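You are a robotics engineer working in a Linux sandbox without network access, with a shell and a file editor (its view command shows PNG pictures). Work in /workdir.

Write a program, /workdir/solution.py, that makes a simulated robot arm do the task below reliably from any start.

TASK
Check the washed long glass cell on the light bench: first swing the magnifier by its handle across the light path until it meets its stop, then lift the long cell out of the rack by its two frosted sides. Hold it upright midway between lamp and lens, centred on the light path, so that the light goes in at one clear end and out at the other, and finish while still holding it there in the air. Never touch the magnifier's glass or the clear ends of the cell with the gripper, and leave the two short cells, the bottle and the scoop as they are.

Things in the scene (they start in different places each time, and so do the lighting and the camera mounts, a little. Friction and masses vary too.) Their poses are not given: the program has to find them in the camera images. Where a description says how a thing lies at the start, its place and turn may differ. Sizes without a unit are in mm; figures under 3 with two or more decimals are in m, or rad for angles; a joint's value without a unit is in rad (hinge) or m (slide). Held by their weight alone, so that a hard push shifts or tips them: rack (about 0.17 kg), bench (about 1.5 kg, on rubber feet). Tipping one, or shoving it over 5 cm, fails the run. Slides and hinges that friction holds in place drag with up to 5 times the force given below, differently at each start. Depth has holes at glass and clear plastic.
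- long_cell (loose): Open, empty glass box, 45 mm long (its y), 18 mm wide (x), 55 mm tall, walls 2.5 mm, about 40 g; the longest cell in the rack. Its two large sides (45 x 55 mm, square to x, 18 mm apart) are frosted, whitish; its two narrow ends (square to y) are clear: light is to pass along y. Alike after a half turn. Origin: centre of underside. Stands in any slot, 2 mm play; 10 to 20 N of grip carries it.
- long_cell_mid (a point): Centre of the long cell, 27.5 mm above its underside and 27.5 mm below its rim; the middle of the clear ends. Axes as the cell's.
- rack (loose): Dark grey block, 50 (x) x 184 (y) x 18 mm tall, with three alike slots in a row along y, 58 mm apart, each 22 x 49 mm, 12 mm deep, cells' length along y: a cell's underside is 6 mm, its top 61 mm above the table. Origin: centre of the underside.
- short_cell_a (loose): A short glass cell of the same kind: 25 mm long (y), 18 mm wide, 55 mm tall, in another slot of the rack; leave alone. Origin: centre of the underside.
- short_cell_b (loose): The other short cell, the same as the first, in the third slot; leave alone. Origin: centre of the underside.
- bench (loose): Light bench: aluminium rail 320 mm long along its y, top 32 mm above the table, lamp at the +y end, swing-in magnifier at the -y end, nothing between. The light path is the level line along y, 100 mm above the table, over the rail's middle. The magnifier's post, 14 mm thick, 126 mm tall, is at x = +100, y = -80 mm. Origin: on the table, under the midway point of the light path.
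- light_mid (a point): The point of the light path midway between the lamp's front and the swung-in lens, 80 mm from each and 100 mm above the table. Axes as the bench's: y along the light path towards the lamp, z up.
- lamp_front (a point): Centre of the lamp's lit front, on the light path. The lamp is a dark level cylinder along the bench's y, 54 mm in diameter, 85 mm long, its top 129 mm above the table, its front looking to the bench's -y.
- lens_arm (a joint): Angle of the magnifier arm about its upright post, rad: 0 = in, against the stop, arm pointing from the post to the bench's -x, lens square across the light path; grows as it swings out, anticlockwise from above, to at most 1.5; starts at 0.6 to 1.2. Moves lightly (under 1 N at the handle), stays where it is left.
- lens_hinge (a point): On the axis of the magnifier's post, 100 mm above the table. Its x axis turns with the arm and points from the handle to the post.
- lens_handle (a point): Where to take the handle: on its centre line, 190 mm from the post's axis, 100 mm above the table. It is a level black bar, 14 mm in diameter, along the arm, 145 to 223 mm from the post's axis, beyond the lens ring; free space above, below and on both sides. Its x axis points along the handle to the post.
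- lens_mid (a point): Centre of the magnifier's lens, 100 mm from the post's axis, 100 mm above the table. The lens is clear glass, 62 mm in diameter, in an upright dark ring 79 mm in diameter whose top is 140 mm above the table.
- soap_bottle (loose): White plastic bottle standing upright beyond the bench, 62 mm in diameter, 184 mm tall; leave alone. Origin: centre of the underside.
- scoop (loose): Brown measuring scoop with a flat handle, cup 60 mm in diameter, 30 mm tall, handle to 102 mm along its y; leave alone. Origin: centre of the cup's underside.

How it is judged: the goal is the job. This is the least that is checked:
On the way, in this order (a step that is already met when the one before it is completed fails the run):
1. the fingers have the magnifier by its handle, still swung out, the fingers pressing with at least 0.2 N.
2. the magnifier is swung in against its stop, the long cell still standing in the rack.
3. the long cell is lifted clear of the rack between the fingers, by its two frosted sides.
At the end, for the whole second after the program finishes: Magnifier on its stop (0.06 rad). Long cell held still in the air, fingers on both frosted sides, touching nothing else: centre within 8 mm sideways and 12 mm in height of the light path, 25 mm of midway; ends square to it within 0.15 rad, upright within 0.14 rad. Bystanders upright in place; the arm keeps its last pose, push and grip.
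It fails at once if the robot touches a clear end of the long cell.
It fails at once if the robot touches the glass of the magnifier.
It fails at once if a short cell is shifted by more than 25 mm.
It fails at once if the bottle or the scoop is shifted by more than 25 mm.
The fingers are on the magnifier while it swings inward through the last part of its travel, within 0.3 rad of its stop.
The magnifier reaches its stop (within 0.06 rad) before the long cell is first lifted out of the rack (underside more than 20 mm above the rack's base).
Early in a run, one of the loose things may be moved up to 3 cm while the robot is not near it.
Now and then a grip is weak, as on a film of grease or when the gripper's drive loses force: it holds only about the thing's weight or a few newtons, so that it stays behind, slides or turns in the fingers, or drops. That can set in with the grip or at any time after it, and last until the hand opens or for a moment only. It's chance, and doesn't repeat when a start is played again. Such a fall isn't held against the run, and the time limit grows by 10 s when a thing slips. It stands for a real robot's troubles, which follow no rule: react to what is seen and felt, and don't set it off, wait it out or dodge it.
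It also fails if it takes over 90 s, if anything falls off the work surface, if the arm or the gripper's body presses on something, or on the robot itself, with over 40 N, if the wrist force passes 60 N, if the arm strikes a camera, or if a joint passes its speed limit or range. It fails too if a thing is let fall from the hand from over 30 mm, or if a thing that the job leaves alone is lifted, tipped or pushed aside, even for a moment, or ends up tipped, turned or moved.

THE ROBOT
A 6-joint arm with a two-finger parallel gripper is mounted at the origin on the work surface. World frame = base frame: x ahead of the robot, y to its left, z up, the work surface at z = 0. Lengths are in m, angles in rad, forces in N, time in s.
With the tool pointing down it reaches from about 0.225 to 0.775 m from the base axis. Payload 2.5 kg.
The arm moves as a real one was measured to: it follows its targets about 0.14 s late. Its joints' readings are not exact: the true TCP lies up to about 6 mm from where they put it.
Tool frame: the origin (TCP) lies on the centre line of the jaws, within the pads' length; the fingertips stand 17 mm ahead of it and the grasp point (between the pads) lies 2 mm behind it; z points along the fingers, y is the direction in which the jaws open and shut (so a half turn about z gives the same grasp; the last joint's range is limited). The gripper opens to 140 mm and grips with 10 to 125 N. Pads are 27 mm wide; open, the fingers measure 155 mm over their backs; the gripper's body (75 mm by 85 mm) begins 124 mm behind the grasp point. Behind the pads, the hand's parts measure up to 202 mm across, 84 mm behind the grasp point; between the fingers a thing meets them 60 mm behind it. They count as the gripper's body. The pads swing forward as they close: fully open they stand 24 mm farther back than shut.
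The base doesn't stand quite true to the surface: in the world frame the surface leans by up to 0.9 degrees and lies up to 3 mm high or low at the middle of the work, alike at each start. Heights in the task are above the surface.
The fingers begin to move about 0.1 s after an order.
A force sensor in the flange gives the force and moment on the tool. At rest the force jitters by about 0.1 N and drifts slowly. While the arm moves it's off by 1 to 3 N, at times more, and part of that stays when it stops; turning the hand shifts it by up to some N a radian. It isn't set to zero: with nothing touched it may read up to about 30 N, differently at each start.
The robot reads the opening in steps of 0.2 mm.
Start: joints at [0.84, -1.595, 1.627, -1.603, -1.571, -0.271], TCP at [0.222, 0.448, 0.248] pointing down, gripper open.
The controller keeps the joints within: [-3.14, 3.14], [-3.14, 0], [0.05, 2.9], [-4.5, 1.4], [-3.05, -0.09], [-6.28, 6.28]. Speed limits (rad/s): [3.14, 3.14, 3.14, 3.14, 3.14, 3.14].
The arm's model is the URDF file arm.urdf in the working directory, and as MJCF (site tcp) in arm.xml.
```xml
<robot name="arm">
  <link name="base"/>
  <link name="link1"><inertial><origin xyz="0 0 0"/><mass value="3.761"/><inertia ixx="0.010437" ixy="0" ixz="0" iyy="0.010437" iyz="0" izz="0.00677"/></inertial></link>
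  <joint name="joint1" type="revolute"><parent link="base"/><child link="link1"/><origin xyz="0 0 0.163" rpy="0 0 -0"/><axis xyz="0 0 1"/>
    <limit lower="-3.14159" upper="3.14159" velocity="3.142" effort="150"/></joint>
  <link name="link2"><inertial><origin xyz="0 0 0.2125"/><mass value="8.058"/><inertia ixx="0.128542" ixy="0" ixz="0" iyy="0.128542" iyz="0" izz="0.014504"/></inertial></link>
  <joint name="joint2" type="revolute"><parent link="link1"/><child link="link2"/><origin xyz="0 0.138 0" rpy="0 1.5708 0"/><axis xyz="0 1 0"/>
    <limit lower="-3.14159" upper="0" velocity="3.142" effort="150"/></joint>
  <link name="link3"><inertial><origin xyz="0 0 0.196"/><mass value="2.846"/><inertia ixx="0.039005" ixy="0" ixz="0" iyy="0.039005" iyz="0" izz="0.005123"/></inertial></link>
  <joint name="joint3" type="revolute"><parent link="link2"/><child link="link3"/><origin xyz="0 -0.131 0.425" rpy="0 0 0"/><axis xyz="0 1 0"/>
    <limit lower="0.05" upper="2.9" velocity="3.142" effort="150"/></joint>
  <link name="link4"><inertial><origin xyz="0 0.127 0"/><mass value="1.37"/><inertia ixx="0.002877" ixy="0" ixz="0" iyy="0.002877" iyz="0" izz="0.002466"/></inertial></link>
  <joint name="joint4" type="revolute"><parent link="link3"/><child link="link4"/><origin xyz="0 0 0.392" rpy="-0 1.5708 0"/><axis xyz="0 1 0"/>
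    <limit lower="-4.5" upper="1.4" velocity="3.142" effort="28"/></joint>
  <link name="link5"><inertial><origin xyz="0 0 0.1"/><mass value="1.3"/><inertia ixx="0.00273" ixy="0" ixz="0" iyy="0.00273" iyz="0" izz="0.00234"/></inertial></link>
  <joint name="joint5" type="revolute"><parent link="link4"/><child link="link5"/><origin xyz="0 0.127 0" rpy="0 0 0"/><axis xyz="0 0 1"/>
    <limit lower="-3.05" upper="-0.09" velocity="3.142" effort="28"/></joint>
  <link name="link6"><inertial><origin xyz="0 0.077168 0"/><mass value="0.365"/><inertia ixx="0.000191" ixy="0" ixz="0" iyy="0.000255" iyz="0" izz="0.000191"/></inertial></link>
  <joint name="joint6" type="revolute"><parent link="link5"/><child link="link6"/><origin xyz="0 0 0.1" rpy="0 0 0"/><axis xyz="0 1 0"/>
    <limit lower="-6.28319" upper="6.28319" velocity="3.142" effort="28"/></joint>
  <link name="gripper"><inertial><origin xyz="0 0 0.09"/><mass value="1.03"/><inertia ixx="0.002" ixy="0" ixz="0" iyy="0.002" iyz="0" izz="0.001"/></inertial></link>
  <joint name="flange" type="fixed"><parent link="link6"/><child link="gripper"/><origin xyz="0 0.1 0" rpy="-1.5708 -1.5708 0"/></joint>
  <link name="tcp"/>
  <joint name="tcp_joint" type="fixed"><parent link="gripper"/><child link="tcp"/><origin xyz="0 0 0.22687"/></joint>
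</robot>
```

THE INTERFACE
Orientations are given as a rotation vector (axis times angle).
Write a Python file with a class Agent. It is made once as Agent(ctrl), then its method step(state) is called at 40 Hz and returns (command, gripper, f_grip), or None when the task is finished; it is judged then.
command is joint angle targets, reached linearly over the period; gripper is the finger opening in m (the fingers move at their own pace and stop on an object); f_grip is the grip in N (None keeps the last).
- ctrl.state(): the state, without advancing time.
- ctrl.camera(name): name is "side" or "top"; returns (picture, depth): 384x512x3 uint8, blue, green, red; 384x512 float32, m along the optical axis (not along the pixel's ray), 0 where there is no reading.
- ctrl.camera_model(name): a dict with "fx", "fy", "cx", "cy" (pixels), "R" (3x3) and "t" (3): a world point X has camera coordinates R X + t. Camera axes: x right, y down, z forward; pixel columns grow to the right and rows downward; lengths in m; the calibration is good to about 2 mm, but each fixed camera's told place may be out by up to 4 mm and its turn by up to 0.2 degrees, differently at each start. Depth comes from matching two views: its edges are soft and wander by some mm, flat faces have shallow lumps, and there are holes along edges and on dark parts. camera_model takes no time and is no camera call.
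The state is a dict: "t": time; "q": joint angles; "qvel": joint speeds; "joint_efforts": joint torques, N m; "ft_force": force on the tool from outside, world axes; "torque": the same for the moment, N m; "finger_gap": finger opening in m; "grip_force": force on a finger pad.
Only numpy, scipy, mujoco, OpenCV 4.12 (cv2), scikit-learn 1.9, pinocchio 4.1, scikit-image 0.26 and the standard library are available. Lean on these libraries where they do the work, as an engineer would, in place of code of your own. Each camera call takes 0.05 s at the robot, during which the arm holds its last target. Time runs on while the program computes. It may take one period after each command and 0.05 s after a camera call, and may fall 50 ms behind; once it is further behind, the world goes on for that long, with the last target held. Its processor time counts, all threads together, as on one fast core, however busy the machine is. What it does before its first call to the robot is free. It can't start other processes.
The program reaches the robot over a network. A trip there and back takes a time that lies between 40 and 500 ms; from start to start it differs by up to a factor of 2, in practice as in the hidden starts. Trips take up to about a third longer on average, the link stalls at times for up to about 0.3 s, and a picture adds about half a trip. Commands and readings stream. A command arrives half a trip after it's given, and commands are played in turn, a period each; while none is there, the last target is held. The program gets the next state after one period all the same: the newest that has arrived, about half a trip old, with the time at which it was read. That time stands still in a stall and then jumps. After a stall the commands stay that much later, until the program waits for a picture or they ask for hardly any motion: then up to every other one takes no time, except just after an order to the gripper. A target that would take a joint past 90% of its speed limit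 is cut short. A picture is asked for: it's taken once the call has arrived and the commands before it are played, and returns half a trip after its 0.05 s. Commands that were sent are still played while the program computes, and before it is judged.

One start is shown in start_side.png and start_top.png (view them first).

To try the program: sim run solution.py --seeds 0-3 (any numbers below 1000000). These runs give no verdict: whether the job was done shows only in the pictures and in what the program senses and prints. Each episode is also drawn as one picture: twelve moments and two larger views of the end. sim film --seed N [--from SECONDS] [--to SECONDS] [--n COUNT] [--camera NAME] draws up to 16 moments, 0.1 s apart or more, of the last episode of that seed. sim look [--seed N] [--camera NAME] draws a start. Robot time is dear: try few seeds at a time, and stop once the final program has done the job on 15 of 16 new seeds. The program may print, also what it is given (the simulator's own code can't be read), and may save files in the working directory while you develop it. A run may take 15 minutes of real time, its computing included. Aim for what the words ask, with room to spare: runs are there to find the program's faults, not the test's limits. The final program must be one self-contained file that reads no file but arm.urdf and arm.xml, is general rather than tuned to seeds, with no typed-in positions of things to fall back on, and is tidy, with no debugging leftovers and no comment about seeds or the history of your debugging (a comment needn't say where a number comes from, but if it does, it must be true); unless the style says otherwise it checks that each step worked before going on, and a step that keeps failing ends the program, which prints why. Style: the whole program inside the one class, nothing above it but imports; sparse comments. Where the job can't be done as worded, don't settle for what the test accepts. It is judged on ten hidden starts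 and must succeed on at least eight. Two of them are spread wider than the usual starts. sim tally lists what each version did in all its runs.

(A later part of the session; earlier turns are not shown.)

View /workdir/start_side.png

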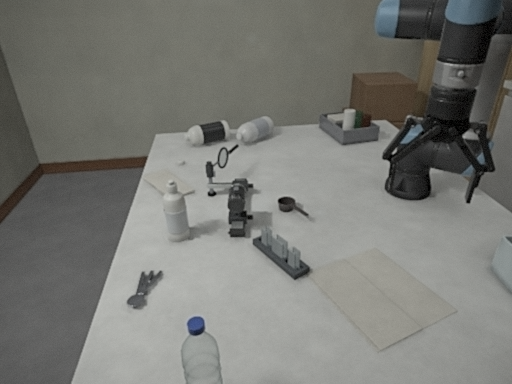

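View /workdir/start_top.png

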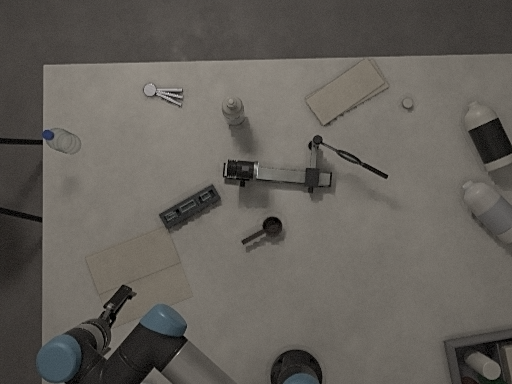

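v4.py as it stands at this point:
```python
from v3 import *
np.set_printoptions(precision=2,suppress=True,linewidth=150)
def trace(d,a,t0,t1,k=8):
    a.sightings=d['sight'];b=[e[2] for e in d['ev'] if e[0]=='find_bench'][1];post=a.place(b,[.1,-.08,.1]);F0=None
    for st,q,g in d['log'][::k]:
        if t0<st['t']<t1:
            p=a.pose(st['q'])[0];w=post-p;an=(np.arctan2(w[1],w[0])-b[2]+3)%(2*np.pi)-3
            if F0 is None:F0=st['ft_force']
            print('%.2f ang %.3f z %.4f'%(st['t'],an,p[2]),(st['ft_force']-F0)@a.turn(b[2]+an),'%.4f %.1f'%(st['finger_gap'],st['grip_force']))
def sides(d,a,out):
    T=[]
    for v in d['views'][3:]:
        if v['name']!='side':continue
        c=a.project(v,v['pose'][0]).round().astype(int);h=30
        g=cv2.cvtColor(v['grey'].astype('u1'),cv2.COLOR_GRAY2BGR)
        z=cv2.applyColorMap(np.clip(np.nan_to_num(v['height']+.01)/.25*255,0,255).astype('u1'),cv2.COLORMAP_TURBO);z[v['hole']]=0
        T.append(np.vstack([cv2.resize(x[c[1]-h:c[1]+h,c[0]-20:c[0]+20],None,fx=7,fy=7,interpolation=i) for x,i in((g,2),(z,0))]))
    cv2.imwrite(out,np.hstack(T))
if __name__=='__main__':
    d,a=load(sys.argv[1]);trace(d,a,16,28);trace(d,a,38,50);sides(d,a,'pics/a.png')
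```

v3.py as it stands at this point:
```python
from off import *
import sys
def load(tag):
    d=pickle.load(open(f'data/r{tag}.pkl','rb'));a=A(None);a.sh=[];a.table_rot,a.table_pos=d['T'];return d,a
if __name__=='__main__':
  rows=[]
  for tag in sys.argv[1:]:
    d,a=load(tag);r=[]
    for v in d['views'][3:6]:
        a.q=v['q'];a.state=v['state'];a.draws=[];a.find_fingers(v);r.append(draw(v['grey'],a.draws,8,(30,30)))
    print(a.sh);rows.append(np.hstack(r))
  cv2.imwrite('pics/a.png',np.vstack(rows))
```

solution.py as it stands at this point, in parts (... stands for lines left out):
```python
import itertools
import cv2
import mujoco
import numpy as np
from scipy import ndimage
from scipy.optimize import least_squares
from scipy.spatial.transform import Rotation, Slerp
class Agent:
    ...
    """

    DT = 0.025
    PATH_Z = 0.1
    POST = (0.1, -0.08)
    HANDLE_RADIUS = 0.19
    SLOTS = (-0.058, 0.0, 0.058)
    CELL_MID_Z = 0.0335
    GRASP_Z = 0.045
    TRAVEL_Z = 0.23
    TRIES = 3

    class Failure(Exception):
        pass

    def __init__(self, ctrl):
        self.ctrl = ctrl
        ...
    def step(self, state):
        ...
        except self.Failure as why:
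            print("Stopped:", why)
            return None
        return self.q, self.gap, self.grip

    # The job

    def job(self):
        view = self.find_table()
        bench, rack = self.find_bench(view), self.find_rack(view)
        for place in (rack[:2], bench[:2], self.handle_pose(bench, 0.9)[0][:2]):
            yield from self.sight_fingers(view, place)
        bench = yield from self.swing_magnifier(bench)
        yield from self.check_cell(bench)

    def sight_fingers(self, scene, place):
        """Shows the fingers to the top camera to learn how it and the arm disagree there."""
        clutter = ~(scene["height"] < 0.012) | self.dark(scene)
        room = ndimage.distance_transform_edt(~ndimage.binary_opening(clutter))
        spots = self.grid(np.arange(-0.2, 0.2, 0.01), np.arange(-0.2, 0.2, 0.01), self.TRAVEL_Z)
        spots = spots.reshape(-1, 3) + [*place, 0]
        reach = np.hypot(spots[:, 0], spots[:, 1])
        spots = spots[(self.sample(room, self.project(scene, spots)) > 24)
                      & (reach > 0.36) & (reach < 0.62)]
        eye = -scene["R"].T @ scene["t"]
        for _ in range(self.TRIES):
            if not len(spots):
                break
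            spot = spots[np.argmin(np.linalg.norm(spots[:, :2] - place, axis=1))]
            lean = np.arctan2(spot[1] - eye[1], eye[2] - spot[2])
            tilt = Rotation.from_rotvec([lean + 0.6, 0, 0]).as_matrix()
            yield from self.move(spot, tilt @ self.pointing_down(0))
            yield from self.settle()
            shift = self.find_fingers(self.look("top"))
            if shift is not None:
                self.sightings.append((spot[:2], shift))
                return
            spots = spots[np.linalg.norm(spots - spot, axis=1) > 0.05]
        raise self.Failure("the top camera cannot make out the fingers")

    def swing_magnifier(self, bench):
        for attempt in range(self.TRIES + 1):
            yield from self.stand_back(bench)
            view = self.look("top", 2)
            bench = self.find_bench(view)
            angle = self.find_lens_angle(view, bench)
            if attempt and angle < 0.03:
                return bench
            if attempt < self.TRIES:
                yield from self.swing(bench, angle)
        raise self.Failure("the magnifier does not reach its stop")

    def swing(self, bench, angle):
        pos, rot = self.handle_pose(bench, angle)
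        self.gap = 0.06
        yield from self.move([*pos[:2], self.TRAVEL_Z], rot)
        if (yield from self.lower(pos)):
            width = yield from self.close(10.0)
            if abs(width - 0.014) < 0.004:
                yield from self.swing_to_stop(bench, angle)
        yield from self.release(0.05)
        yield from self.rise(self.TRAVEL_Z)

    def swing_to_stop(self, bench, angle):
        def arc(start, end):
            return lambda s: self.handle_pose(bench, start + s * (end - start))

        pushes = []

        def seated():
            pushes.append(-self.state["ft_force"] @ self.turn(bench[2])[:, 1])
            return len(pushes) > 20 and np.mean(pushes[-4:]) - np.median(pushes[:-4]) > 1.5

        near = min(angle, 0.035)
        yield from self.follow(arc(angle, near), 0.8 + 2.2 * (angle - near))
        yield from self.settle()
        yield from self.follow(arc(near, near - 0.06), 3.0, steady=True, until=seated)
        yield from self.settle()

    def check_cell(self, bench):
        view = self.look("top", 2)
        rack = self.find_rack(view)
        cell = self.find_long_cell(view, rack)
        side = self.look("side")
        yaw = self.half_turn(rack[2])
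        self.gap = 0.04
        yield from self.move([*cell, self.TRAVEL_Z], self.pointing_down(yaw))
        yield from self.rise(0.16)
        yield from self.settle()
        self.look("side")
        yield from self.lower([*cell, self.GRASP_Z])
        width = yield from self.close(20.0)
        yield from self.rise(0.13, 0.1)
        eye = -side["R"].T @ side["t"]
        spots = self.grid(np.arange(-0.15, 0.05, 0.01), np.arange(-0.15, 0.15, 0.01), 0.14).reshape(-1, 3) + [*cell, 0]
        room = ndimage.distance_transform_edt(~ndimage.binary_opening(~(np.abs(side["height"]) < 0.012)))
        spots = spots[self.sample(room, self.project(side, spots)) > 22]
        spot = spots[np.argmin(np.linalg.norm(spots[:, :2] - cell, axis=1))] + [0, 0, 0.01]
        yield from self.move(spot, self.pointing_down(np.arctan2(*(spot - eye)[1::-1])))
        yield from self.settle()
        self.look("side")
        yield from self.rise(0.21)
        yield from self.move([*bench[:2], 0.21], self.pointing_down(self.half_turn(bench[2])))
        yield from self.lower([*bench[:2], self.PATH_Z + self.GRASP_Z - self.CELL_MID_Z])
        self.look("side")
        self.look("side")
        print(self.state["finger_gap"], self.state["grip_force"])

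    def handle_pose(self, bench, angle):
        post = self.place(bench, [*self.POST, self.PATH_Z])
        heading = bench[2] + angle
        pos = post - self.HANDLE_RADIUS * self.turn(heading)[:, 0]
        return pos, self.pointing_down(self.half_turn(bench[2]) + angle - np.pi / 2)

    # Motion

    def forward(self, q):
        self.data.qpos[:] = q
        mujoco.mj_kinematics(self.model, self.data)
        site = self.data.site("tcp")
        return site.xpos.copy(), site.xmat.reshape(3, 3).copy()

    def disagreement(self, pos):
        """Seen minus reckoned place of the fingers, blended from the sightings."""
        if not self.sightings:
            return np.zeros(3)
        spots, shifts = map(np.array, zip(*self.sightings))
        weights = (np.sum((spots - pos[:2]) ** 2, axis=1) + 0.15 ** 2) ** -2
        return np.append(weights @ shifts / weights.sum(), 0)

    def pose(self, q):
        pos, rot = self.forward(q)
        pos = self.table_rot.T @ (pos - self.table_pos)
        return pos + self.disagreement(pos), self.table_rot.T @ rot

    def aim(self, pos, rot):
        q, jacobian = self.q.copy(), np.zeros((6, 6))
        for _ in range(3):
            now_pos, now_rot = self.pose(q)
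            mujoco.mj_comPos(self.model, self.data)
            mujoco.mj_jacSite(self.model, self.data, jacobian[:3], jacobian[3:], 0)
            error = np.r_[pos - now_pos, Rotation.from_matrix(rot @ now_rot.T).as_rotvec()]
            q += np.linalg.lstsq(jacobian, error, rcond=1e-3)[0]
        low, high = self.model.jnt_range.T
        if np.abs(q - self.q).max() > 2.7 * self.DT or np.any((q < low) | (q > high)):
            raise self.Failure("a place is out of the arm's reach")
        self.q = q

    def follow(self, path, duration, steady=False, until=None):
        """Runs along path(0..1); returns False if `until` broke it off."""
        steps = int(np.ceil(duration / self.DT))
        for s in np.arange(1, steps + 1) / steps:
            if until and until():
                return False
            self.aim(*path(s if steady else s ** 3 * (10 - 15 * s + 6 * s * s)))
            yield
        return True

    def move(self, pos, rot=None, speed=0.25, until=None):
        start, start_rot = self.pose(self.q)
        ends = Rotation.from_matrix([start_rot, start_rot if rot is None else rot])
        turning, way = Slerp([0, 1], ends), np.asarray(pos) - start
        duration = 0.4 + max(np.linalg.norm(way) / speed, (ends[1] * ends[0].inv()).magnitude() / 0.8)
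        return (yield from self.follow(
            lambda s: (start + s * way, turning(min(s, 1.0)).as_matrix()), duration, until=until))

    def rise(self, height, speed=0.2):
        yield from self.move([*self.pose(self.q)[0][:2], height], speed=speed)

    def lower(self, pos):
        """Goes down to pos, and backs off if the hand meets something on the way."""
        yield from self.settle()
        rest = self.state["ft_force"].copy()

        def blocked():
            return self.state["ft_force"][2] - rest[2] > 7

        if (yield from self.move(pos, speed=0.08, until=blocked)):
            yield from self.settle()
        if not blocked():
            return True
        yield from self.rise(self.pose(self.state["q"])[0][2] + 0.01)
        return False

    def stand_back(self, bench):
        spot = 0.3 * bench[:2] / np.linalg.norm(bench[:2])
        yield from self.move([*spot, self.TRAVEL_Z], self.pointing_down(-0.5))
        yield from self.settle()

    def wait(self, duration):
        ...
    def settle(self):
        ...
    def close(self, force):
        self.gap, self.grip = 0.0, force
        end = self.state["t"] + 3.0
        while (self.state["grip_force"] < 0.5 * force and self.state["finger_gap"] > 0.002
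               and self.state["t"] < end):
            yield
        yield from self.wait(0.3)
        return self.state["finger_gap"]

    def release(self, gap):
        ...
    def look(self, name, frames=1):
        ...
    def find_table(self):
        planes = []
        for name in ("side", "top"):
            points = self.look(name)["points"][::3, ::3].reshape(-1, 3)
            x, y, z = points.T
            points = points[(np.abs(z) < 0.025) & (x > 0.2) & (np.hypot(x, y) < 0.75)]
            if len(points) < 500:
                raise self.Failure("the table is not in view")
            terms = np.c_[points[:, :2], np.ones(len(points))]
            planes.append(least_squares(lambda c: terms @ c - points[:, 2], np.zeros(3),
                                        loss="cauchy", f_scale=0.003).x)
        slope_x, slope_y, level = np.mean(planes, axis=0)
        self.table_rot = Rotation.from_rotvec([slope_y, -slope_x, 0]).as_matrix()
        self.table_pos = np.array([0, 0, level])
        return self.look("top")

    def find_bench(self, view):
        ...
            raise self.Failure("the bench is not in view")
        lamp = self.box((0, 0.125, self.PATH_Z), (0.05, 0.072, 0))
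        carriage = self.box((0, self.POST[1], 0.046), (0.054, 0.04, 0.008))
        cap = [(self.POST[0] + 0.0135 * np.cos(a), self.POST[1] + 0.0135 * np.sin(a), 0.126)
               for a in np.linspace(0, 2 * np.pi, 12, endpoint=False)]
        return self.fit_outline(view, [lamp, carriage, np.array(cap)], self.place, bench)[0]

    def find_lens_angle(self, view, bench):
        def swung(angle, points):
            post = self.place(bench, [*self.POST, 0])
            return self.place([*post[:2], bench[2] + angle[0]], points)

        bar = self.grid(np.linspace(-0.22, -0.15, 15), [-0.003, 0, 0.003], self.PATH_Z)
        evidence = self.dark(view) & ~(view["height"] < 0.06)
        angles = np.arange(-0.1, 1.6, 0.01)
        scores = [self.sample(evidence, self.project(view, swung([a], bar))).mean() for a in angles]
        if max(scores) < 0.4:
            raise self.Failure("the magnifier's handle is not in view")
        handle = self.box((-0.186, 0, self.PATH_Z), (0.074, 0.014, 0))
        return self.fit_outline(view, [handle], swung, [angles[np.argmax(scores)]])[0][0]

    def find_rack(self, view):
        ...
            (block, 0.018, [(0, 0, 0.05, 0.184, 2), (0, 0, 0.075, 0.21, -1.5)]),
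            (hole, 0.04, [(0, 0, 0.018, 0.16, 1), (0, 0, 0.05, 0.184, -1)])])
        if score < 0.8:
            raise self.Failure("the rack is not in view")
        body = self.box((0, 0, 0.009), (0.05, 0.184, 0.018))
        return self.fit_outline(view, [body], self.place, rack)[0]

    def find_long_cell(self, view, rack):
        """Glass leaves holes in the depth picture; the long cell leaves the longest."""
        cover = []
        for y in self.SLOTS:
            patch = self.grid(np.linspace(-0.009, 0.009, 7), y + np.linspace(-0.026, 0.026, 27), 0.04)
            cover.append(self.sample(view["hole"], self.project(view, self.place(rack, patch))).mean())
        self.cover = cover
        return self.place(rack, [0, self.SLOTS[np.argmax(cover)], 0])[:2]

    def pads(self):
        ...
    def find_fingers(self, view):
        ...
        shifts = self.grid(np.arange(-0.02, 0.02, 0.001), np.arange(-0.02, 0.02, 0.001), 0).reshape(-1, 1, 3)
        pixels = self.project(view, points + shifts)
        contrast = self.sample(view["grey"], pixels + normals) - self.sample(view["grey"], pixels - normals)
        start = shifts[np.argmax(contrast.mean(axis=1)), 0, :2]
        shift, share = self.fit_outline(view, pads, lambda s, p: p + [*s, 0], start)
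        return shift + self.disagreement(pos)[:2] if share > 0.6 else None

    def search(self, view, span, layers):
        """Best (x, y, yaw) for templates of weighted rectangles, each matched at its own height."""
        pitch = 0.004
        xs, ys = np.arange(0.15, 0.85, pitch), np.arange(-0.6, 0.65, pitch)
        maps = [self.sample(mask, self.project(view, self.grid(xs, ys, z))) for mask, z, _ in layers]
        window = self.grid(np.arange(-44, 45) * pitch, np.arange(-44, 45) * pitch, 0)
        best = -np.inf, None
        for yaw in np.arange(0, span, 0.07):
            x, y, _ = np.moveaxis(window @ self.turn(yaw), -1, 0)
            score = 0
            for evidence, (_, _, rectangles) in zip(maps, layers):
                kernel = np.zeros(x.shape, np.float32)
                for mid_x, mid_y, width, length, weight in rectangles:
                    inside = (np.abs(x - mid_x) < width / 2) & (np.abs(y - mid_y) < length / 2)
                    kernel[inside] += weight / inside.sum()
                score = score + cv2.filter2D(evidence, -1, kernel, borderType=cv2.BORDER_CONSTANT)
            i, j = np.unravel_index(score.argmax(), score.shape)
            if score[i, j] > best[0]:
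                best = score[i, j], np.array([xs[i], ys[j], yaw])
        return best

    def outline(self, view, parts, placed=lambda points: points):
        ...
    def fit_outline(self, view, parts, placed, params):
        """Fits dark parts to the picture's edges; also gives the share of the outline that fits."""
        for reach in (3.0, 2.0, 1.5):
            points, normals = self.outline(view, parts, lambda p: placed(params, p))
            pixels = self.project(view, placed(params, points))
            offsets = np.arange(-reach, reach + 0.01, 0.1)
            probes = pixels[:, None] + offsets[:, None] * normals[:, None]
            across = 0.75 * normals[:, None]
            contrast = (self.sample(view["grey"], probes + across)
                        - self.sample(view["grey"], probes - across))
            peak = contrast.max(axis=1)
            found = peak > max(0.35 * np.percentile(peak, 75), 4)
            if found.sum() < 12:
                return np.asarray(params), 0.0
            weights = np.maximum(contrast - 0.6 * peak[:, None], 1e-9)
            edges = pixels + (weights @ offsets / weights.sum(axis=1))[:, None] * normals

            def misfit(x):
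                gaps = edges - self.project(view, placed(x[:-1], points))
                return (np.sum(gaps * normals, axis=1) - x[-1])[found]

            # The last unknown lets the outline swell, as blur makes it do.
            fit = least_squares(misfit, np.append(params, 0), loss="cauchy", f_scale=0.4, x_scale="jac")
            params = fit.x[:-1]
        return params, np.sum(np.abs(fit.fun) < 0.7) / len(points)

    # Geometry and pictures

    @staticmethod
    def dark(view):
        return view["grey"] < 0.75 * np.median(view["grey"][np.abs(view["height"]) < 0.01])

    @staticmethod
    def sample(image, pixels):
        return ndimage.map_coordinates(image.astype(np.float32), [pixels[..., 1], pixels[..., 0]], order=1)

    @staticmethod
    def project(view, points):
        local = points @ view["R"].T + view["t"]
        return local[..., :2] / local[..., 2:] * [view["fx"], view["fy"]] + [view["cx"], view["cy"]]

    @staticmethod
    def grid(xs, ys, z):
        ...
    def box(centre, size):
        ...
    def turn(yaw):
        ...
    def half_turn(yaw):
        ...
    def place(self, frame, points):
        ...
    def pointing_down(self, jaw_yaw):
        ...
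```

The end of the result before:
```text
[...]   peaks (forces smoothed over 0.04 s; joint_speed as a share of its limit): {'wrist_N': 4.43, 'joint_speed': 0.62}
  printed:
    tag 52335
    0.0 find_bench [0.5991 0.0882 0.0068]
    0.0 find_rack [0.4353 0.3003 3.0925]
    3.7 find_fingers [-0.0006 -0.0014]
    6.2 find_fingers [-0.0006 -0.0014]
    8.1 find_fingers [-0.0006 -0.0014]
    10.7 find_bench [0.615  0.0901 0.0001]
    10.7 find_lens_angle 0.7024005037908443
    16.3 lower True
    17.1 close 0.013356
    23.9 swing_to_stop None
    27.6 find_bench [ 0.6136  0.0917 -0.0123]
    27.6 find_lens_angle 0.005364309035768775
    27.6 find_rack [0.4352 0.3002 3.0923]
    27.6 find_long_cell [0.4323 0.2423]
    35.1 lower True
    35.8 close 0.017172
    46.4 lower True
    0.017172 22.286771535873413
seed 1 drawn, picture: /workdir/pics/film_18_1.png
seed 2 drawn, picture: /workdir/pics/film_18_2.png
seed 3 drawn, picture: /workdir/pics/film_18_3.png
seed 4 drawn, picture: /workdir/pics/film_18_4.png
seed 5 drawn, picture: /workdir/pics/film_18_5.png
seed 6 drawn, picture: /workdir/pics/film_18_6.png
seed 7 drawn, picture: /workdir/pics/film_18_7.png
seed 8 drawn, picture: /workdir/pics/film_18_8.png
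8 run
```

```bash
cd /workdir; cat > v5.py <<'E'
from v4 import *
R=[]
for tag in sys.argv[1:]:
    d,a=load(tag);T=[]
    for v in [v for v in d['views'] if v['name']=='side'][-3:-1]:
        c=a.project(v,v['pose'][0]).round().astype(int);h=24
        g=cv2.cvtColor(v['grey'].astype('u1'),cv2.COLOR_GRAY2BGR)
        z=cv2.applyColorMap(np.clip(np.nan_to_num(v['height']+.01)/.25*255,0,255).astype('u1'),cv2.COLORMAP_TURBO);z[v['hole']]=0
        T.append(np.vstack([cv2.resize(x[c[1]-h:c[1]+h,c[0]-20:c[0]+20],None,fx=7,fy=7,interpolation=i) for x,i in((g,2),(z,0))]))
    R.append(np.vstack(T))
cv2.imwrite('pics/a.png',np.hstack(R))
E
python v5.py 97234 63776 86706 84246 83664 62652 52335; python - <<'E'
from v4 import *
for t in (97234,83664,63776):
    d,a=load(t);e=[e for e in d['ev'] if e[0]=='swing_to_stop'][0];trace(d,a,e[1][1]-2.2,e[1][1]+.8,5);print()
E
```

View /workdir/pics/a.png

```text
24.72 ang -0.008 z 0.0998 [0. 0. 0.] 0.0134 11.9
24.84 ang -0.010 z 0.0998 [-1.09 -1.32  0.8 ] 0.0134 11.8
24.97 ang -0.012 z 0.0998 [-1.31 -1.57  0.55] 0.0134 11.7
25.09 ang -0.014 z 0.0998 [-1.21 -1.91  1.35] 0.0134 11.6
25.22 ang -0.016 z 0.0998 [-1.77 -1.32  1.33] 0.0134 11.6
25.34 ang -0.016 z 0.0998 [-1.83 -1.47  1.46] 0.0134 11.6
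25.47 ang -0.016 z 0.0998 [-2.1  -1.55  1.43] 0.0134 11.6
25.59 ang -0.016 z 0.0998 [-2.05 -1.36  1.52] 0.0134 11.6
25.72 ang -0.016 z 0.0998 [-1.99 -1.16  1.29] 0.0134 11.6
25.84 ang -0.016 z 0.0998 [-1.74 -1.51  1.23] 0.0134 11.6
25.97 ang -0.016 z 0.0998 [-1.82 -1.28  1.57] 0.0134 11.6
26.09 ang -0.016 z 0.0998 [-1.93 -1.63  1.66] 0.0134 11.6
26.22 ang -0.016 z 0.0998 [-1.77 -1.58  1.49] 0.0134 11.6
26.34 ang -0.016 z 0.0998 [-1.69 -1.31  1.7 ] 0.0134 11.6
26.47 ang -0.016 z 0.0998 [-1.88 -1.34  1.28] 0.0134 11.6
26.59 ang -0.016 z 0.0998 [-1.92 -1.34  1.6 ] 0.0134 11.6
26.72 ang -0.016 z 0.0998 [-1.73 -1.34  1.17] 0.0134 11.6
26.84 ang -0.016 z 0.0998 [-2.01 -1.44  1.39] 0.0134 11.6
26.97 ang -0.016 z 0.0998 [-2.09 -1.51  1.33] 0.0134 11.6
27.09 ang -0.016 z 0.0998 [-1.89 -1.46  1.28] 0.0134 11.6
27.22 ang -0.018 z 0.1000 [-0.05  2.38  3.78] 0.0295 0.0
27.34 ang -0.018 z 0.1000 [-0.07  2.81  3.82] 0.0500 0.0
27.47 ang -0.019 z 0.1000 [-0.52  2.61  3.69] 0.0500 0.0
27.59 ang -0.019 z 0.1000 [-0.22  2.46  3.44] 0.0500 0.0

24.59 ang -0.014 z 0.0998 [0. 0. 0.] 0.0134 11.1
24.72 ang -0.016 z 0.0998 [-0.22  0.36  0.74] 0.0134 11.0
24.83 ang -0.018 z 0.0998 [-0.17  0.05  0.34] 0.0134 10.9
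24.97 ang -0.021 z 0.0998 [-0.05  0.5   0.77] 0.0134 10.9
25.08 ang -0.023 z 0.0998 [0.04 0.29 0.69] 0.0134 10.8
25.21 ang -0.023 z 0.0998 [0.25 0.16 0.87] 0.0134 10.8
25.33 ang -0.023 z 0.0998 [0.32 0.4  0.88] 0.0134 10.8
25.46 ang -0.023 z 0.0998 [-0.33  0.31  0.81] 0.0134 10.8
25.59 ang -0.023 z 0.0998 [-0.31 -0.05  0.84] 0.0134 10.8
25.71 ang -0.023 z 0.0998 [0.11 0.35 0.9 ] 0.0134 10.8
25.84 ang -0.023 z 0.0998 [0.39 0.28 0.99] 0.0134 10.8
25.96 ang -0.023 z 0.0998 [0.12 0.25 0.58] 0.0134 10.8
26.09 ang -0.023 z 0.0998 [-0.26  0.07  0.72] 0.0134 10.8
26.22 ang -0.023 z 0.0998 [0.25 0.54 1.12] 0.0134 10.8
26.33 ang -0.023 z 0.0998 [0.15 0.05 0.64] 0.0134 10.8
26.46 ang -0.023 z 0.0998 [-0.18  0.33  1.1 ] 0.0134 10.8
26.58 ang -0.023 z 0.0998 [-0.12  0.29  0.6 ] 0.0134 10.8
26.71 ang -0.023 z 0.0998 [-0.24  0.15  0.87] 0.0134 10.8
26.83 ang -0.023 z 0.0998 [0.07 0.13 0.85] 0.0134 10.8
26.97 ang -0.023 z 0.0998 [-0.02  0.13  0.65] 0.0134 10.8
27.07 ang -0.024 z 0.0998 [2.25 3.9  3.33] 0.0157 0.0
27.22 ang -0.025 z 0.1000 [1.55 3.59 3.51] 0.0488 0.0
27.33 ang -0.025 z 0.1000 [1.31 3.58 3.35] 0.0500 0.0
27.46 ang -0.025 z 0.1000 [1.53 3.29 3.53] 0.0500 0.0

23.12 ang -0.004 z 0.0998 [0. 0. 0.] 0.0134 11.5
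23.24 ang -0.006 z 0.0998 [-1.22 -0.98  0.7 ] 0.0134 11.3
23.36 ang -0.007 z 0.0998 [-2.06 -1.06  1.29] 0.0134 11.1
23.49 ang -0.009 z 0.0998 [-2.57 -2.32  1.91] 0.0134 11.0
23.62 ang -0.010 z 0.0998 [-2.6  -2.08  1.82] 0.0134 10.9
23.74 ang -0.010 z 0.0998 [-2.93 -1.91  1.91] 0.0134 10.9
23.87 ang -0.010 z 0.0998 [-2.74 -2.19  1.88] 0.0134 10.9
23.98 ang -0.010 z 0.0998 [-3.   -2.33  1.89] 0.0134 10.9
24.12 ang -0.010 z 0.0998 [-2.66 -2.15  1.82] 0.0134 10.9
24.24 ang -0.010 z 0.0998 [-2.82 -1.95  1.85] 0.0134 10.9
24.37 ang -0.010 z 0.0998 [-2.59 -2.02  1.83] 0.0134 10.9
24.48 ang -0.010 z 0.0998 [-3.02 -2.1   2.07] 0.0134 10.9
24.61 ang -0.010 z 0.0998 [-2.78 -2.19  1.82] 0.0134 10.9
24.74 ang -0.010 z 0.0998 [-2.73 -2.    2.22] 0.0134 10.9
24.87 ang -0.010 z 0.0998 [-2.81 -2.42  1.79] 0.0134 10.9
24.99 ang -0.010 z 0.0998 [-2.96 -1.84  1.97] 0.0134 10.9
25.12 ang -0.010 z 0.0998 [-2.69 -2.12  1.82] 0.0134 10.9
25.24 ang -0.010 z 0.0998 [-2.59 -2.    2.04] 0.0134 10.9
25.36 ang -0.010 z 0.0998 [-2.86 -2.03  1.73] 0.0134 10.9
25.49 ang -0.010 z 0.0998 [-1.25 -1.43  1.83] 0.0142 1.6
25.62 ang -0.013 z 0.1000 [-0.92  2.48  3.97] 0.0441 0.0
25.74 ang -0.013 z 0.1000 [-0.93  2.78  4.47] 0.0500 0.0
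25.87 ang -0.013 z 0.1000 [-0.4   2.83  4.09] 0.0500 0.0
25.99 ang -0.013 z 0.1007 [-0.43  2.81  3.12] 0.0500 0.0
```

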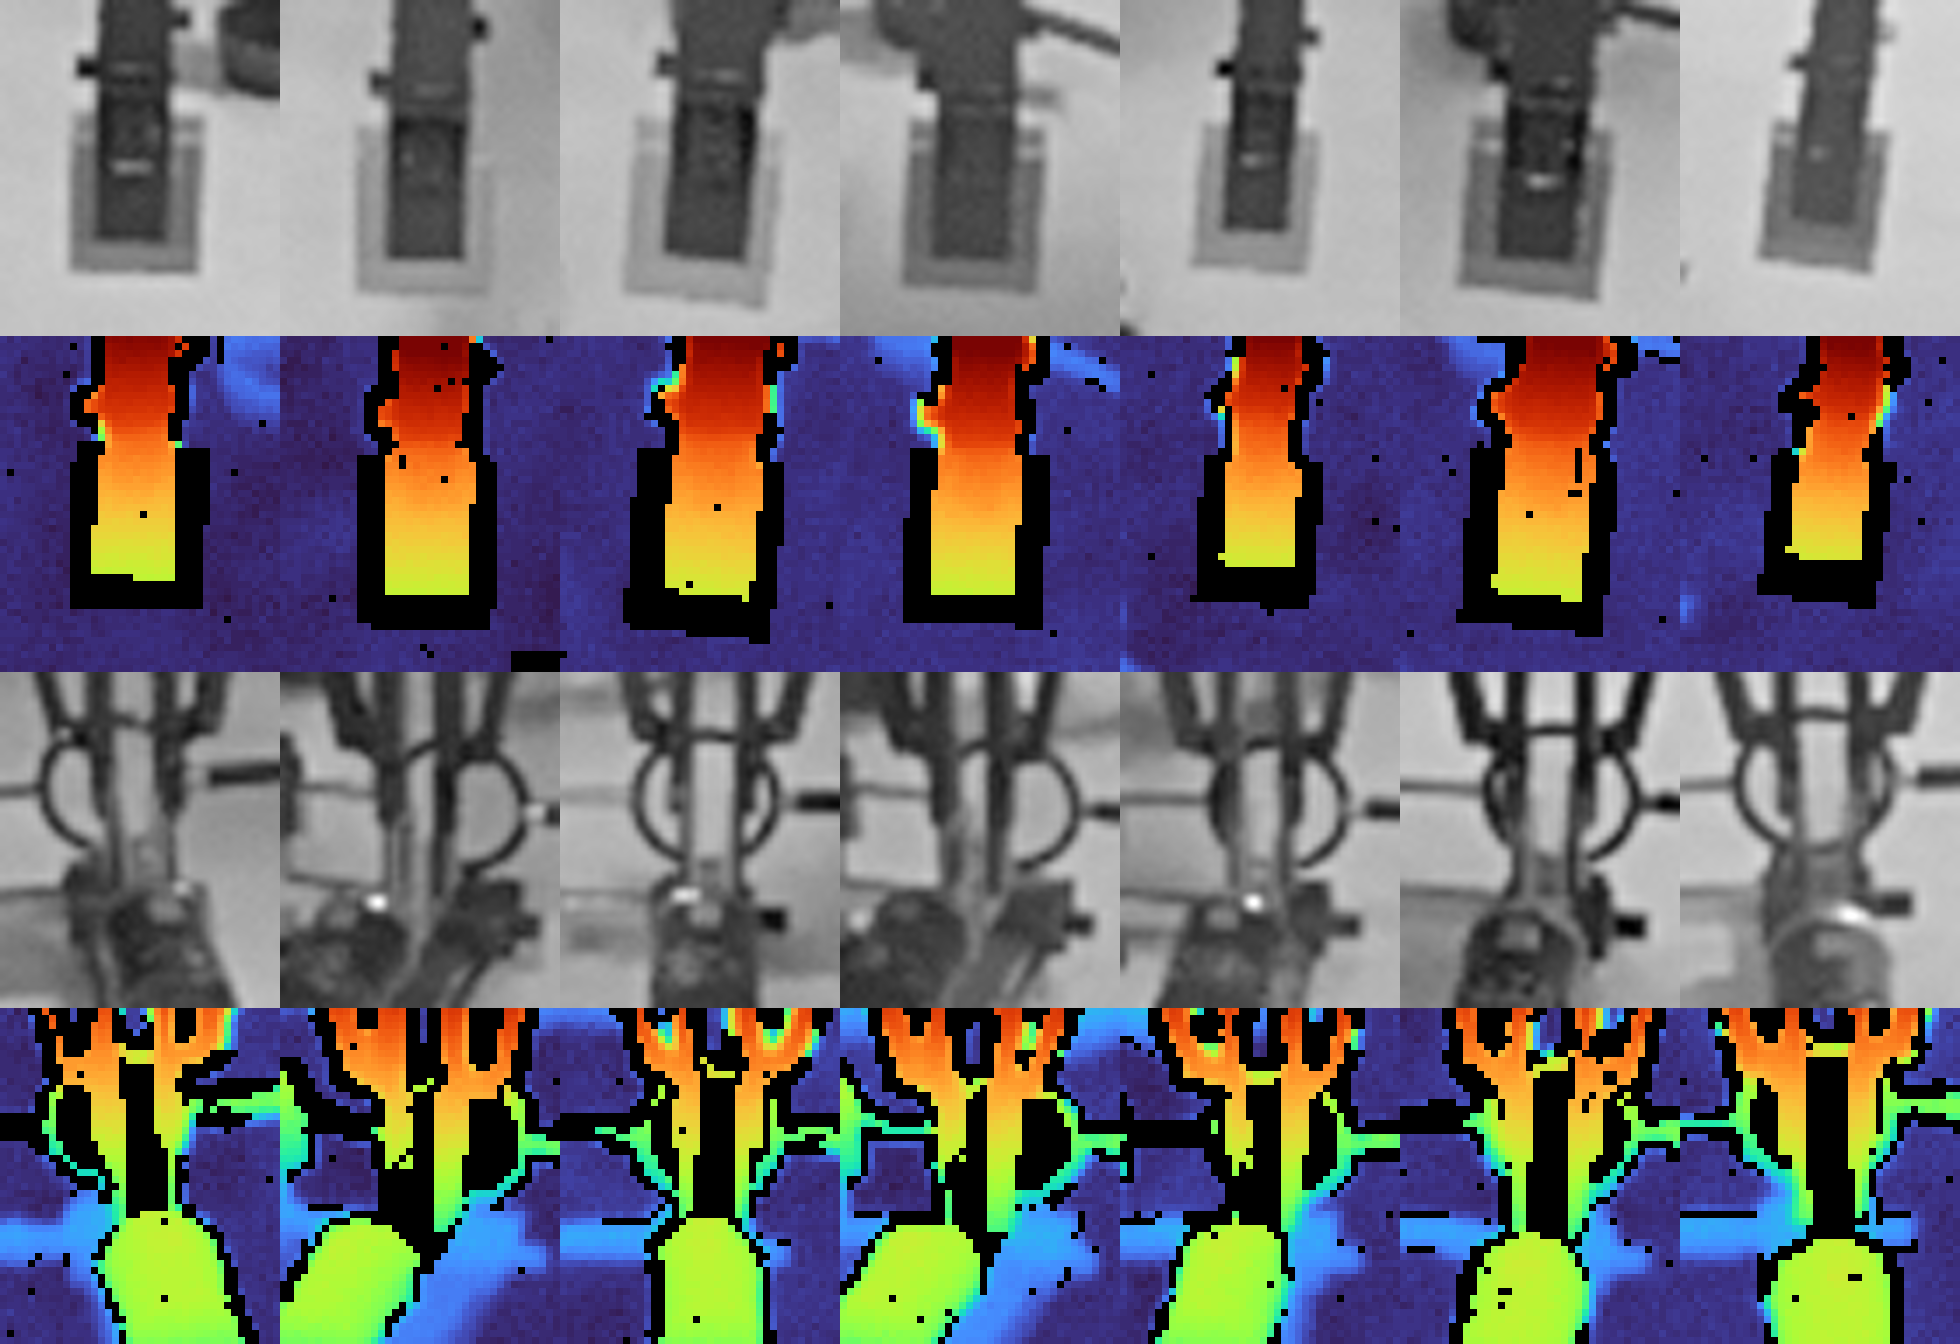

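```bash
cd /workdir; python - <<'E'
s=open('solution.py').read()
def between(a,b,new):
    global s
    i=s.index(a);j=s.index(b,i);s=s[:i]+new+s[j:]
def rep(a,b):
    global s
    assert a in s,a
    s=s.replace(a,b)
rep('''    CELL_MID_Z = 0.0335
    GRASP_Z = 0.045
    TRAVEL_Z = 0.23
''','''    SLOT_FLOOR = 0.006
    CELL_SIZE = (0.045, 0.018, 0.055)  # along the tool's axes
    CELL_AHEAD = 0.0115  # from the TCP to the centre of the held cell
    CELL_GRIP = 20.0
    CARRY_Z = 0.2
    TRAVEL_Z = 0.23
''')
between("    def job(self):","    def handle_pose",'''    def job(self):
        self.find_table()
        view = self.look("top")
        bench = self.find_bench(view)
        for place in (bench[:2], self.handle_pose(bench, 0.9)[0][:2]):
            yield from self.sight_fingers(view, place)
        bench, view = yield from self.swing_magnifier(bench)
        yield from self.check_cell(bench, view)

    def sight_fingers(self, scene, place):
        """Shows the fingers to the top camera to learn how it and the arm disagree there."""
        eye = self.eye(scene)
        spots = self.open_spots(scene, place, self.TRAVEL_Z, 24)
        for _ in range(self.TRIES):
            spot = spots[0]
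            lean = np.arctan2(spot[1] - eye[1], eye[2] - spot[2])
            tilt = Rotation.from_rotvec([lean + 0.6, 0, 0]).as_matrix()
            self.gap = 0.04
            yield from self.move(spot, tilt @ self.pointing_down(0))
            yield from self.settle()
            shift = self.find_fingers(self.look("top"), self.pads(), np.eye(3)[:2])
            if shift is not None:
                self.sightings.append((spot[:2], (shift + self.disagreement(spot))[:2]))
                return
            spots = spots[np.linalg.norm(spots - spot, axis=1) > 0.05]
        raise self.Failure("the top camera cannot make out the fingers")

    def swing_magnifier(self, bench):
        for attempt in range(self.TRIES + 1):
            yield from self.stand_back(bench)
            view = self.look("top", 2)
            bench = self.find_bench(view)
            angle = self.find_lens_angle(view, bench)
            if angle < 0.03:
                return bench, view
            if attempt < self.TRIES:
                yield from self.swing(view, bench, angle)
        raise self.Failure("the magnifier does not reach its stop")

    def swing(self, view, bench, angle):
        pos, rot = self.handle_pose(bench, angle)
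        self.gap = 0.06
        yield from self.move([*pos[:2], self.CARRY_Z], rot)
        if self.bench_moved(view, self.look("top"), bench):
            return
        if (yield from self.lower(pos)):
            yield from self.close(10.0)
            if abs(self.state["finger_gap"] - 0.014) < 0.003:
                yield from self.swing_to_stop(bench, angle)
        yield from self.release(0.05)
        yield from self.rise(self.CARRY_Z)

    def swing_to_stop(self, bench, angle):
        pushes = []

        def arc(start, end):
            return lambda s: self.handle_pose(bench, start + s * (end - start))

        def seated():
            pushes.append(-self.state["ft_force"] @ self.turn(bench[2])[:, 1])
            return len(pushes) > 20 and np.mean(pushes[-4:]) - np.median(pushes[:-4]) > 1.3

        near = min(angle, 0.03)
        yield from self.follow(arc(angle, near), 0.8 + 2.2 * (angle - near))
        yield from self.settle()
        yield from self.follow(arc(near, -0.02), 2.5, steady=True, until=seated)
        yield from self.settle()

    def check_cell(self, bench, top):
        side = self.look("side")
        cell = self.find_long_cell(top)
        yield from self.sight_fingers(top, cell[0][:2])
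        yield from self.hover(*cell)
        for _ in range(self.TRIES + 1):
            if (yield from self.pick_cell(*cell)):
                held = yield from self.inspect_cell(side, bench)
                if self.well_held(held) and (yield from self.present_cell(bench, held)):
                    return
                if self.holding():
                    cell = yield from self.set_down(top, held)
                    continue
            yield from self.release(0.04)
            yield from self.rise(self.TRAVEL_Z)
            yield from self.stand_back(bench)
            top = self.look("top", 2)
            cell = self.find_long_cell(top)
            yield from self.hover(*cell)
        raise self.Failure("the long cell keeps slipping in the fingers")

    def hover(self, centre, rot):
        yield from self.move([*centre[:2], self.CARRY_Z], rot)
        yield from self.rise(0.11)

    def pick_cell(self, centre, rot):
        if not (yield from self.lower(centre + [0, 0, self.CELL_AHEAD], rot)):
            return False
        for _ in range(self.TRIES):
            yield from self.close(self.CELL_GRIP)
            if not self.holding():
                return False
            if self.gripping():
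                yield from self.rise(self.CARRY_Z, speed=0.1)
                return self.holding()
            yield from self.release(0.03)
        raise self.Failure("the gripper does not build up its force")

    def inspect_cell(self, scene, bench):
        """Turns a frosted side to the side camera and measures how the cell sits in the fingers."""
        spots = self.open_spots(scene, bench[:2], self.CARRY_Z, 20, farthest=bench[0])
        for _ in range(self.TRIES):
            spot = spots[0]
            sight = spot - self.eye(scene)
            yield from self.move(spot, self.pointing_down(np.arctan2(sight[1], sight[0])), speed=0.2)
            yield from self.settle()
            held = self.find_held_cell(self.look("side"))
            if held is not None or not self.holding():
                return held
            spots = spots[np.linalg.norm(spots - spot, axis=1) > 0.05]
        raise self.Failure("the side camera cannot make out the held cell")

    def present_cell(self, bench, held):
        rot = self.pointing_down(self.half_turn(bench[2]))
        pos = np.array([*bench[:2], self.PATH_Z]) - rot @ self.in_hand(held, np.zeros(3))
        yield from self.move([*pos[:2], self.CARRY_Z], rot, speed=0.2)
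        if not self.gripping():
            return False
        if not (yield from self.lower(pos)):
            raise self.Failure("something is in the way between lamp and lens")
        yield from self.wait(0.3)
        return self.gripping()

    def set_down(self, scene, held):
        """Stands the cell on a free part of the table and lets go, ready for a fresh grip."""
        yield from self.rise(self.CARRY_Z)
        spot = self.open_spots(scene, self.pose(self.q)[0][:2], 0, 30)[0]
        upright = self.pointing_down(0)
        rot = upright @ Rotation.from_rotvec([0, -held[2], 0]).as_matrix()
        centre = spot + [0, 0, self.CELL_SIZE[2] / 2]
        pos = centre - rot @ self.in_hand(held, np.zeros(3))
        yield from self.move([*pos[:2], self.CARRY_Z], rot, speed=0.2)
        yield from self.lower(pos + [0, 0, 0.01])
        self.grip = 10.0
        yield from self.move(pos + [0, 0, 0.001], speed=0.01)
        yield from self.settle()
        if not self.holding():
            raise self.Failure("the long cell has fallen")
        yield from self.release(0.04)
        return centre, upright

    def holding(self):
        return abs(self.state["finger_gap"] - self.CELL_SIZE[1]) < 0.003

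    def gripping(self):
        return self.holding() and self.state["grip_force"] > 0.5 * self.CELL_GRIP

    def well_held(self, held):
        return self.gripping() and np.all(np.abs(held) < [0.008, 0.009, 0.08])

    def in_hand(self, held, points):
        """Points of the cell in the tool frame, for its (slide along, slide down, turn) in the fingers."""
        return Rotation.from_rotvec([0, held[2], 0]).apply(points) + [held[0], 0, held[1] + self.CELL_AHEAD]

''')
rep('''        if np.abs(q - self.q).max() > 2.7 * self.DT or np.any((q < low) | (q > high)):
            raise self.Failure("a place is out of the arm's reach")
        self.q = q
''','''        stride = np.abs(q - self.q).max()
        if stride > 0.3 or np.any((q < low) | (q > high)):
            raise self.Failure("a place is out of the arm's reach")
        for self.q in np.linspace(self.q, q, 2 + int(stride / (self.JOINT_SPEED * self.DT)))[1:]:
            yield
''')
rep("    PATH_Z =","    JOINT_SPEED = 2.4\n    PATH_Z =")
rep('''            self.aim(*path(s if steady else s ** 3 * (10 - 15 * s + 6 * s * s)))
            yield
''','''            yield from self.aim(*path(s if steady else s ** 3 * (10 - 15 * s + 6 * s * s)))
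''')
rep("def lower(self, pos):","def lower(self, pos, rot=None):")
rep("self.move(pos, speed=0.08, until","self.move(pos, rot, speed=0.08, until")
rep("0.3 * bench[:2]","0.28 * bench[:2]")
rep('''        yield from self.wait(0.3)
        return self.state["finger_gap"]
''','''        yield from self.wait(0.3)
''')
rep('''        return self.look("top")
''','')
rep('''    def find_lens_angle''','''    def bench_moved(self, before, now, bench):
        near = np.linalg.norm(before["points"][..., :2] - bench[:2], axis=-1) < 0.2
        raised = ndimage.binary_erosion(near & (before["height"] > 0.025) & (before["height"] < 0.15))
        return np.sum(raised & (now["height"] < 0.01)) > 15

    def find_lens_angle''')
between("    def find_long_cell","    def search",'''    def find_long_cell(self, view):
        """Glass leaves holes in the depth picture; the long cell leaves the longest."""
        rack = self.find_rack(view)
        patch = self.grid(np.linspace(-0.009, 0.009, 7), np.linspace(-0.028, 0.028, 29), 0.04)
        cover = [self.sample(view["hole"], self.project(view, self.place(rack, patch + [0, y, 0]))).mean()
                 for y in self.SLOTS]
        least, middle, most = sorted(cover)
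        if least < 0.5 * middle or most < 1.12 * middle:
            raise self.Failure("the long cell is not standing in the rack")
        centre = [0, self.SLOTS[np.argmax(cover)], self.SLOT_FLOOR + self.CELL_SIZE[2] / 2]
        return self.place(rack, centre), self.pointing_down(self.half_turn(rack[2]))

    def pads(self):
        pos, rot = self.pose(self.q)
        middle = self.state["finger_gap"] / 2 + 0.00375
        return [pos + self.box((0, side * middle, 0.002), (0.027, 0.0075, 0.028)) @ rot.T
                for side in (-1, 1)]

    def find_fingers(self, view, pads, axes):
        """Shift of the pads along two axes from where the arm reckons them, or None."""
        points, normals = self.outline(view, pads)
        steps = np.arange(-20, 21) * 0.001
        shifts = self.grid(steps, steps, 0).reshape(-1, 1, 3)[..., :2]
        pixels = self.project(view, points + shifts @ axes)
        contrast = self.sample(view["grey"], pixels + normals) - self.sample(view["grey"], pixels - normals)
        start = shifts[np.argmax(contrast.mean(axis=1)), 0]
        shift, share = self.fit_outline(view, pads, lambda s, p: p + s @ axes, start)
        return shift @ axes if share > 0.55 else None

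    def find_held_cell(self, view):
        pos, rot = self.pose(self.q)
        front = min(self.pads(), key=lambda pad: np.linalg.norm(pad[0] - self.eye(view)))
        shift = self.find_fingers(view, [front], view["R"][:2])
        if shift is None:
            return None

        def placed(held, points):
            return pos + shift + self.in_hand(held, points) @ rot.T

        cell = self.box((0, 0, 0), self.CELL_SIZE)
        beyond = (view["points"] - pos) @ view["R"][2] > 0.08
        slides = self.grid(np.arange(-0.02, 0.021, 0.002), np.arange(-0.014, 0.045, 0.002), 0).reshape(-1, 3)
        best = -1, None
        for turn in np.arange(-16, 17) * 0.05:
            points, normals = self.outline(view, [placed([0, 0, turn], cell)])
            pixels = self.project(view, points + (slides[:, :2] @ rot.T[[0, 2]])[:, None])
            score = np.mean(self.sample(view["hole"], pixels - normals)
                            * self.sample(beyond, pixels + normals), axis=1)
            if score.max() > best[0]:
                best = score.max(), slides[score.argmax()] + [0, 0, turn]
        held, share = self.fit_outline(dict(view, grey=100.0 * beyond), [cell], placed, best[1])
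        return held if share > 0.45 else None

    def open_spots(self, view, place, z, margin, farthest=np.inf):
        """Places at height z, best first: near `place`, with `margin` pixels of bare table behind."""
        clutter = ~(np.abs(view["height"]) < 0.012) | self.dark(view)
        room = ndimage.distance_transform_edt(~ndimage.binary_opening(clutter))
        spots = self.grid(np.arange(0.3, 0.62, 0.01), np.arange(-0.5, 0.5, 0.01), z).reshape(-1, 3)
        reach = np.hypot(spots[:, 0], spots[:, 1])
        spots = spots[(reach > 0.34) & (reach < 0.64) & (spots[:, 0] < farthest)]
        lack = np.maximum(margin - self.sample(room, self.project(view, spots)), 0)
        return spots[np.argsort(np.linalg.norm(spots[:, :2] - place, axis=1) + 0.1 * lack)]

''')
rep('''        for reach in (3.0, 2.0, 1.5):
''','''        params = np.array(params, float)
        for reach in (3.0, 2.0, 1.5):
''')
rep("return np.asarray(params), 0.0","return params, 0.0")
rep("placed(x[:-1], points)","placed(params + x[:-1], points)")
rep('''least_squares(misfit, np.append(params, 0), loss="cauchy", f_scale=0.4, x_scale="jac")
            params = fit.x[:-1]''','''least_squares(misfit, np.zeros(len(params) + 1), loss="cauchy", f_scale=0.4, x_scale="jac")
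            params = params + fit.x[:-1]''')
rep('''    @staticmethod
    def dark(view):''','''    @staticmethod
    def eye(view):
        return -view["R"].T @ view["t"]

    @staticmethod
    def dark(view):''')
open('solution.py','w').write(s)
E
cat > v6.py <<'E'
from v3 import *
np.set_printoptions(precision=4,suppress=True,linewidth=150)
R=[]
for tag in sys.argv[1:]:
    d,a=load(tag);a.sightings=d['sight'];v=[v for v in d['views'] if v['name']=='side'][-3]
    def pts(v):
        row,col=np.indices(v['height'].shape);r=np.dstack([(col-v['cx'])/v['fx'],(row-v['cy'])/v['fy'],np.ones(col.shape)])@v['R'];e=a.eye(v)
        return dict(v,points=e+r*((v['height']-e[2])/r[...,2])[...,None])
    a.q=v['q'];a.state=v['state'];a.draws=[];t=time.process_time();print(a.find_held_cell(pts(v)),a.sh,time.process_time()-t);R.append(draw(v['grey'],a.draws,7,(19,24)))
    tops=[v for v in d['views'] if v['name']=='top']
    print('  bench',[(round(v['state']['t'],1),int(a.bench_moved(pts(tops[1]),v,d['ev'][0][2]))) for v in tops[1:6]])
    v=[v for v in tops if v['state']['t']>25][0];print('  ',a.find_long_cell(v)[0])
cv2.imwrite('pics/a.png',np.hstack(R))
E
python v6.py 97234 63776 86706 84246 83664 62652 52335
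```

View /workdir/pics/a.png

```text
None [0.52] 0.03117519099999999
  bench [(0.0, 0), (3.9, 0), (6.9, 1), (9.5, 1), (12.2, 1)]
   [0.4986 0.3884 0.0335]
[-0.0003 -0.0052 -0.0191] [0.75, 0.74] 0.20060199700000014
  bench [(0.0, 0), (3.6, 1), (6.6, 1), (8.9, 1), (11.4, 1)]
   [0.5402 0.4409 0.0335]
None [0.54] 0.021265797999999947
  bench [(0.0, 0), (4.1, 1), (7.1, 1), (9.6, 1), (11.9, 1)]
   [0.5125 0.3313 0.0335]
None [0.52] 0.02211842800000019
  bench [(0.0, 0), (3.8, 0), (6.6, 1), (9.0, 1), (11.5, 1)]
   [0.5761 0.2579 0.0335]
None [0.55] 0.022312008000000105
  bench [(0.0, 0), (4.1, 0), (7.0, 1), (9.4, 1), (12.1, 1)]
   [0.4045 0.2338 0.0335]
[ 0.0003  0.0278 -0.0041] [0.63, 0.81] 0.2127140009999997
  bench [(0.0, 0), (3.9, 0), (6.5, 1), (8.9, 1), (11.3, 1)]
   [0.5277 0.3546 0.0335]
None [0.5] 0.027892899999999887
  bench [(0.0, 0), (3.7, 1), (6.2, 1), (8.1, 1), (10.7, 1)]
   [0.4322 0.2423 0.0335]
```

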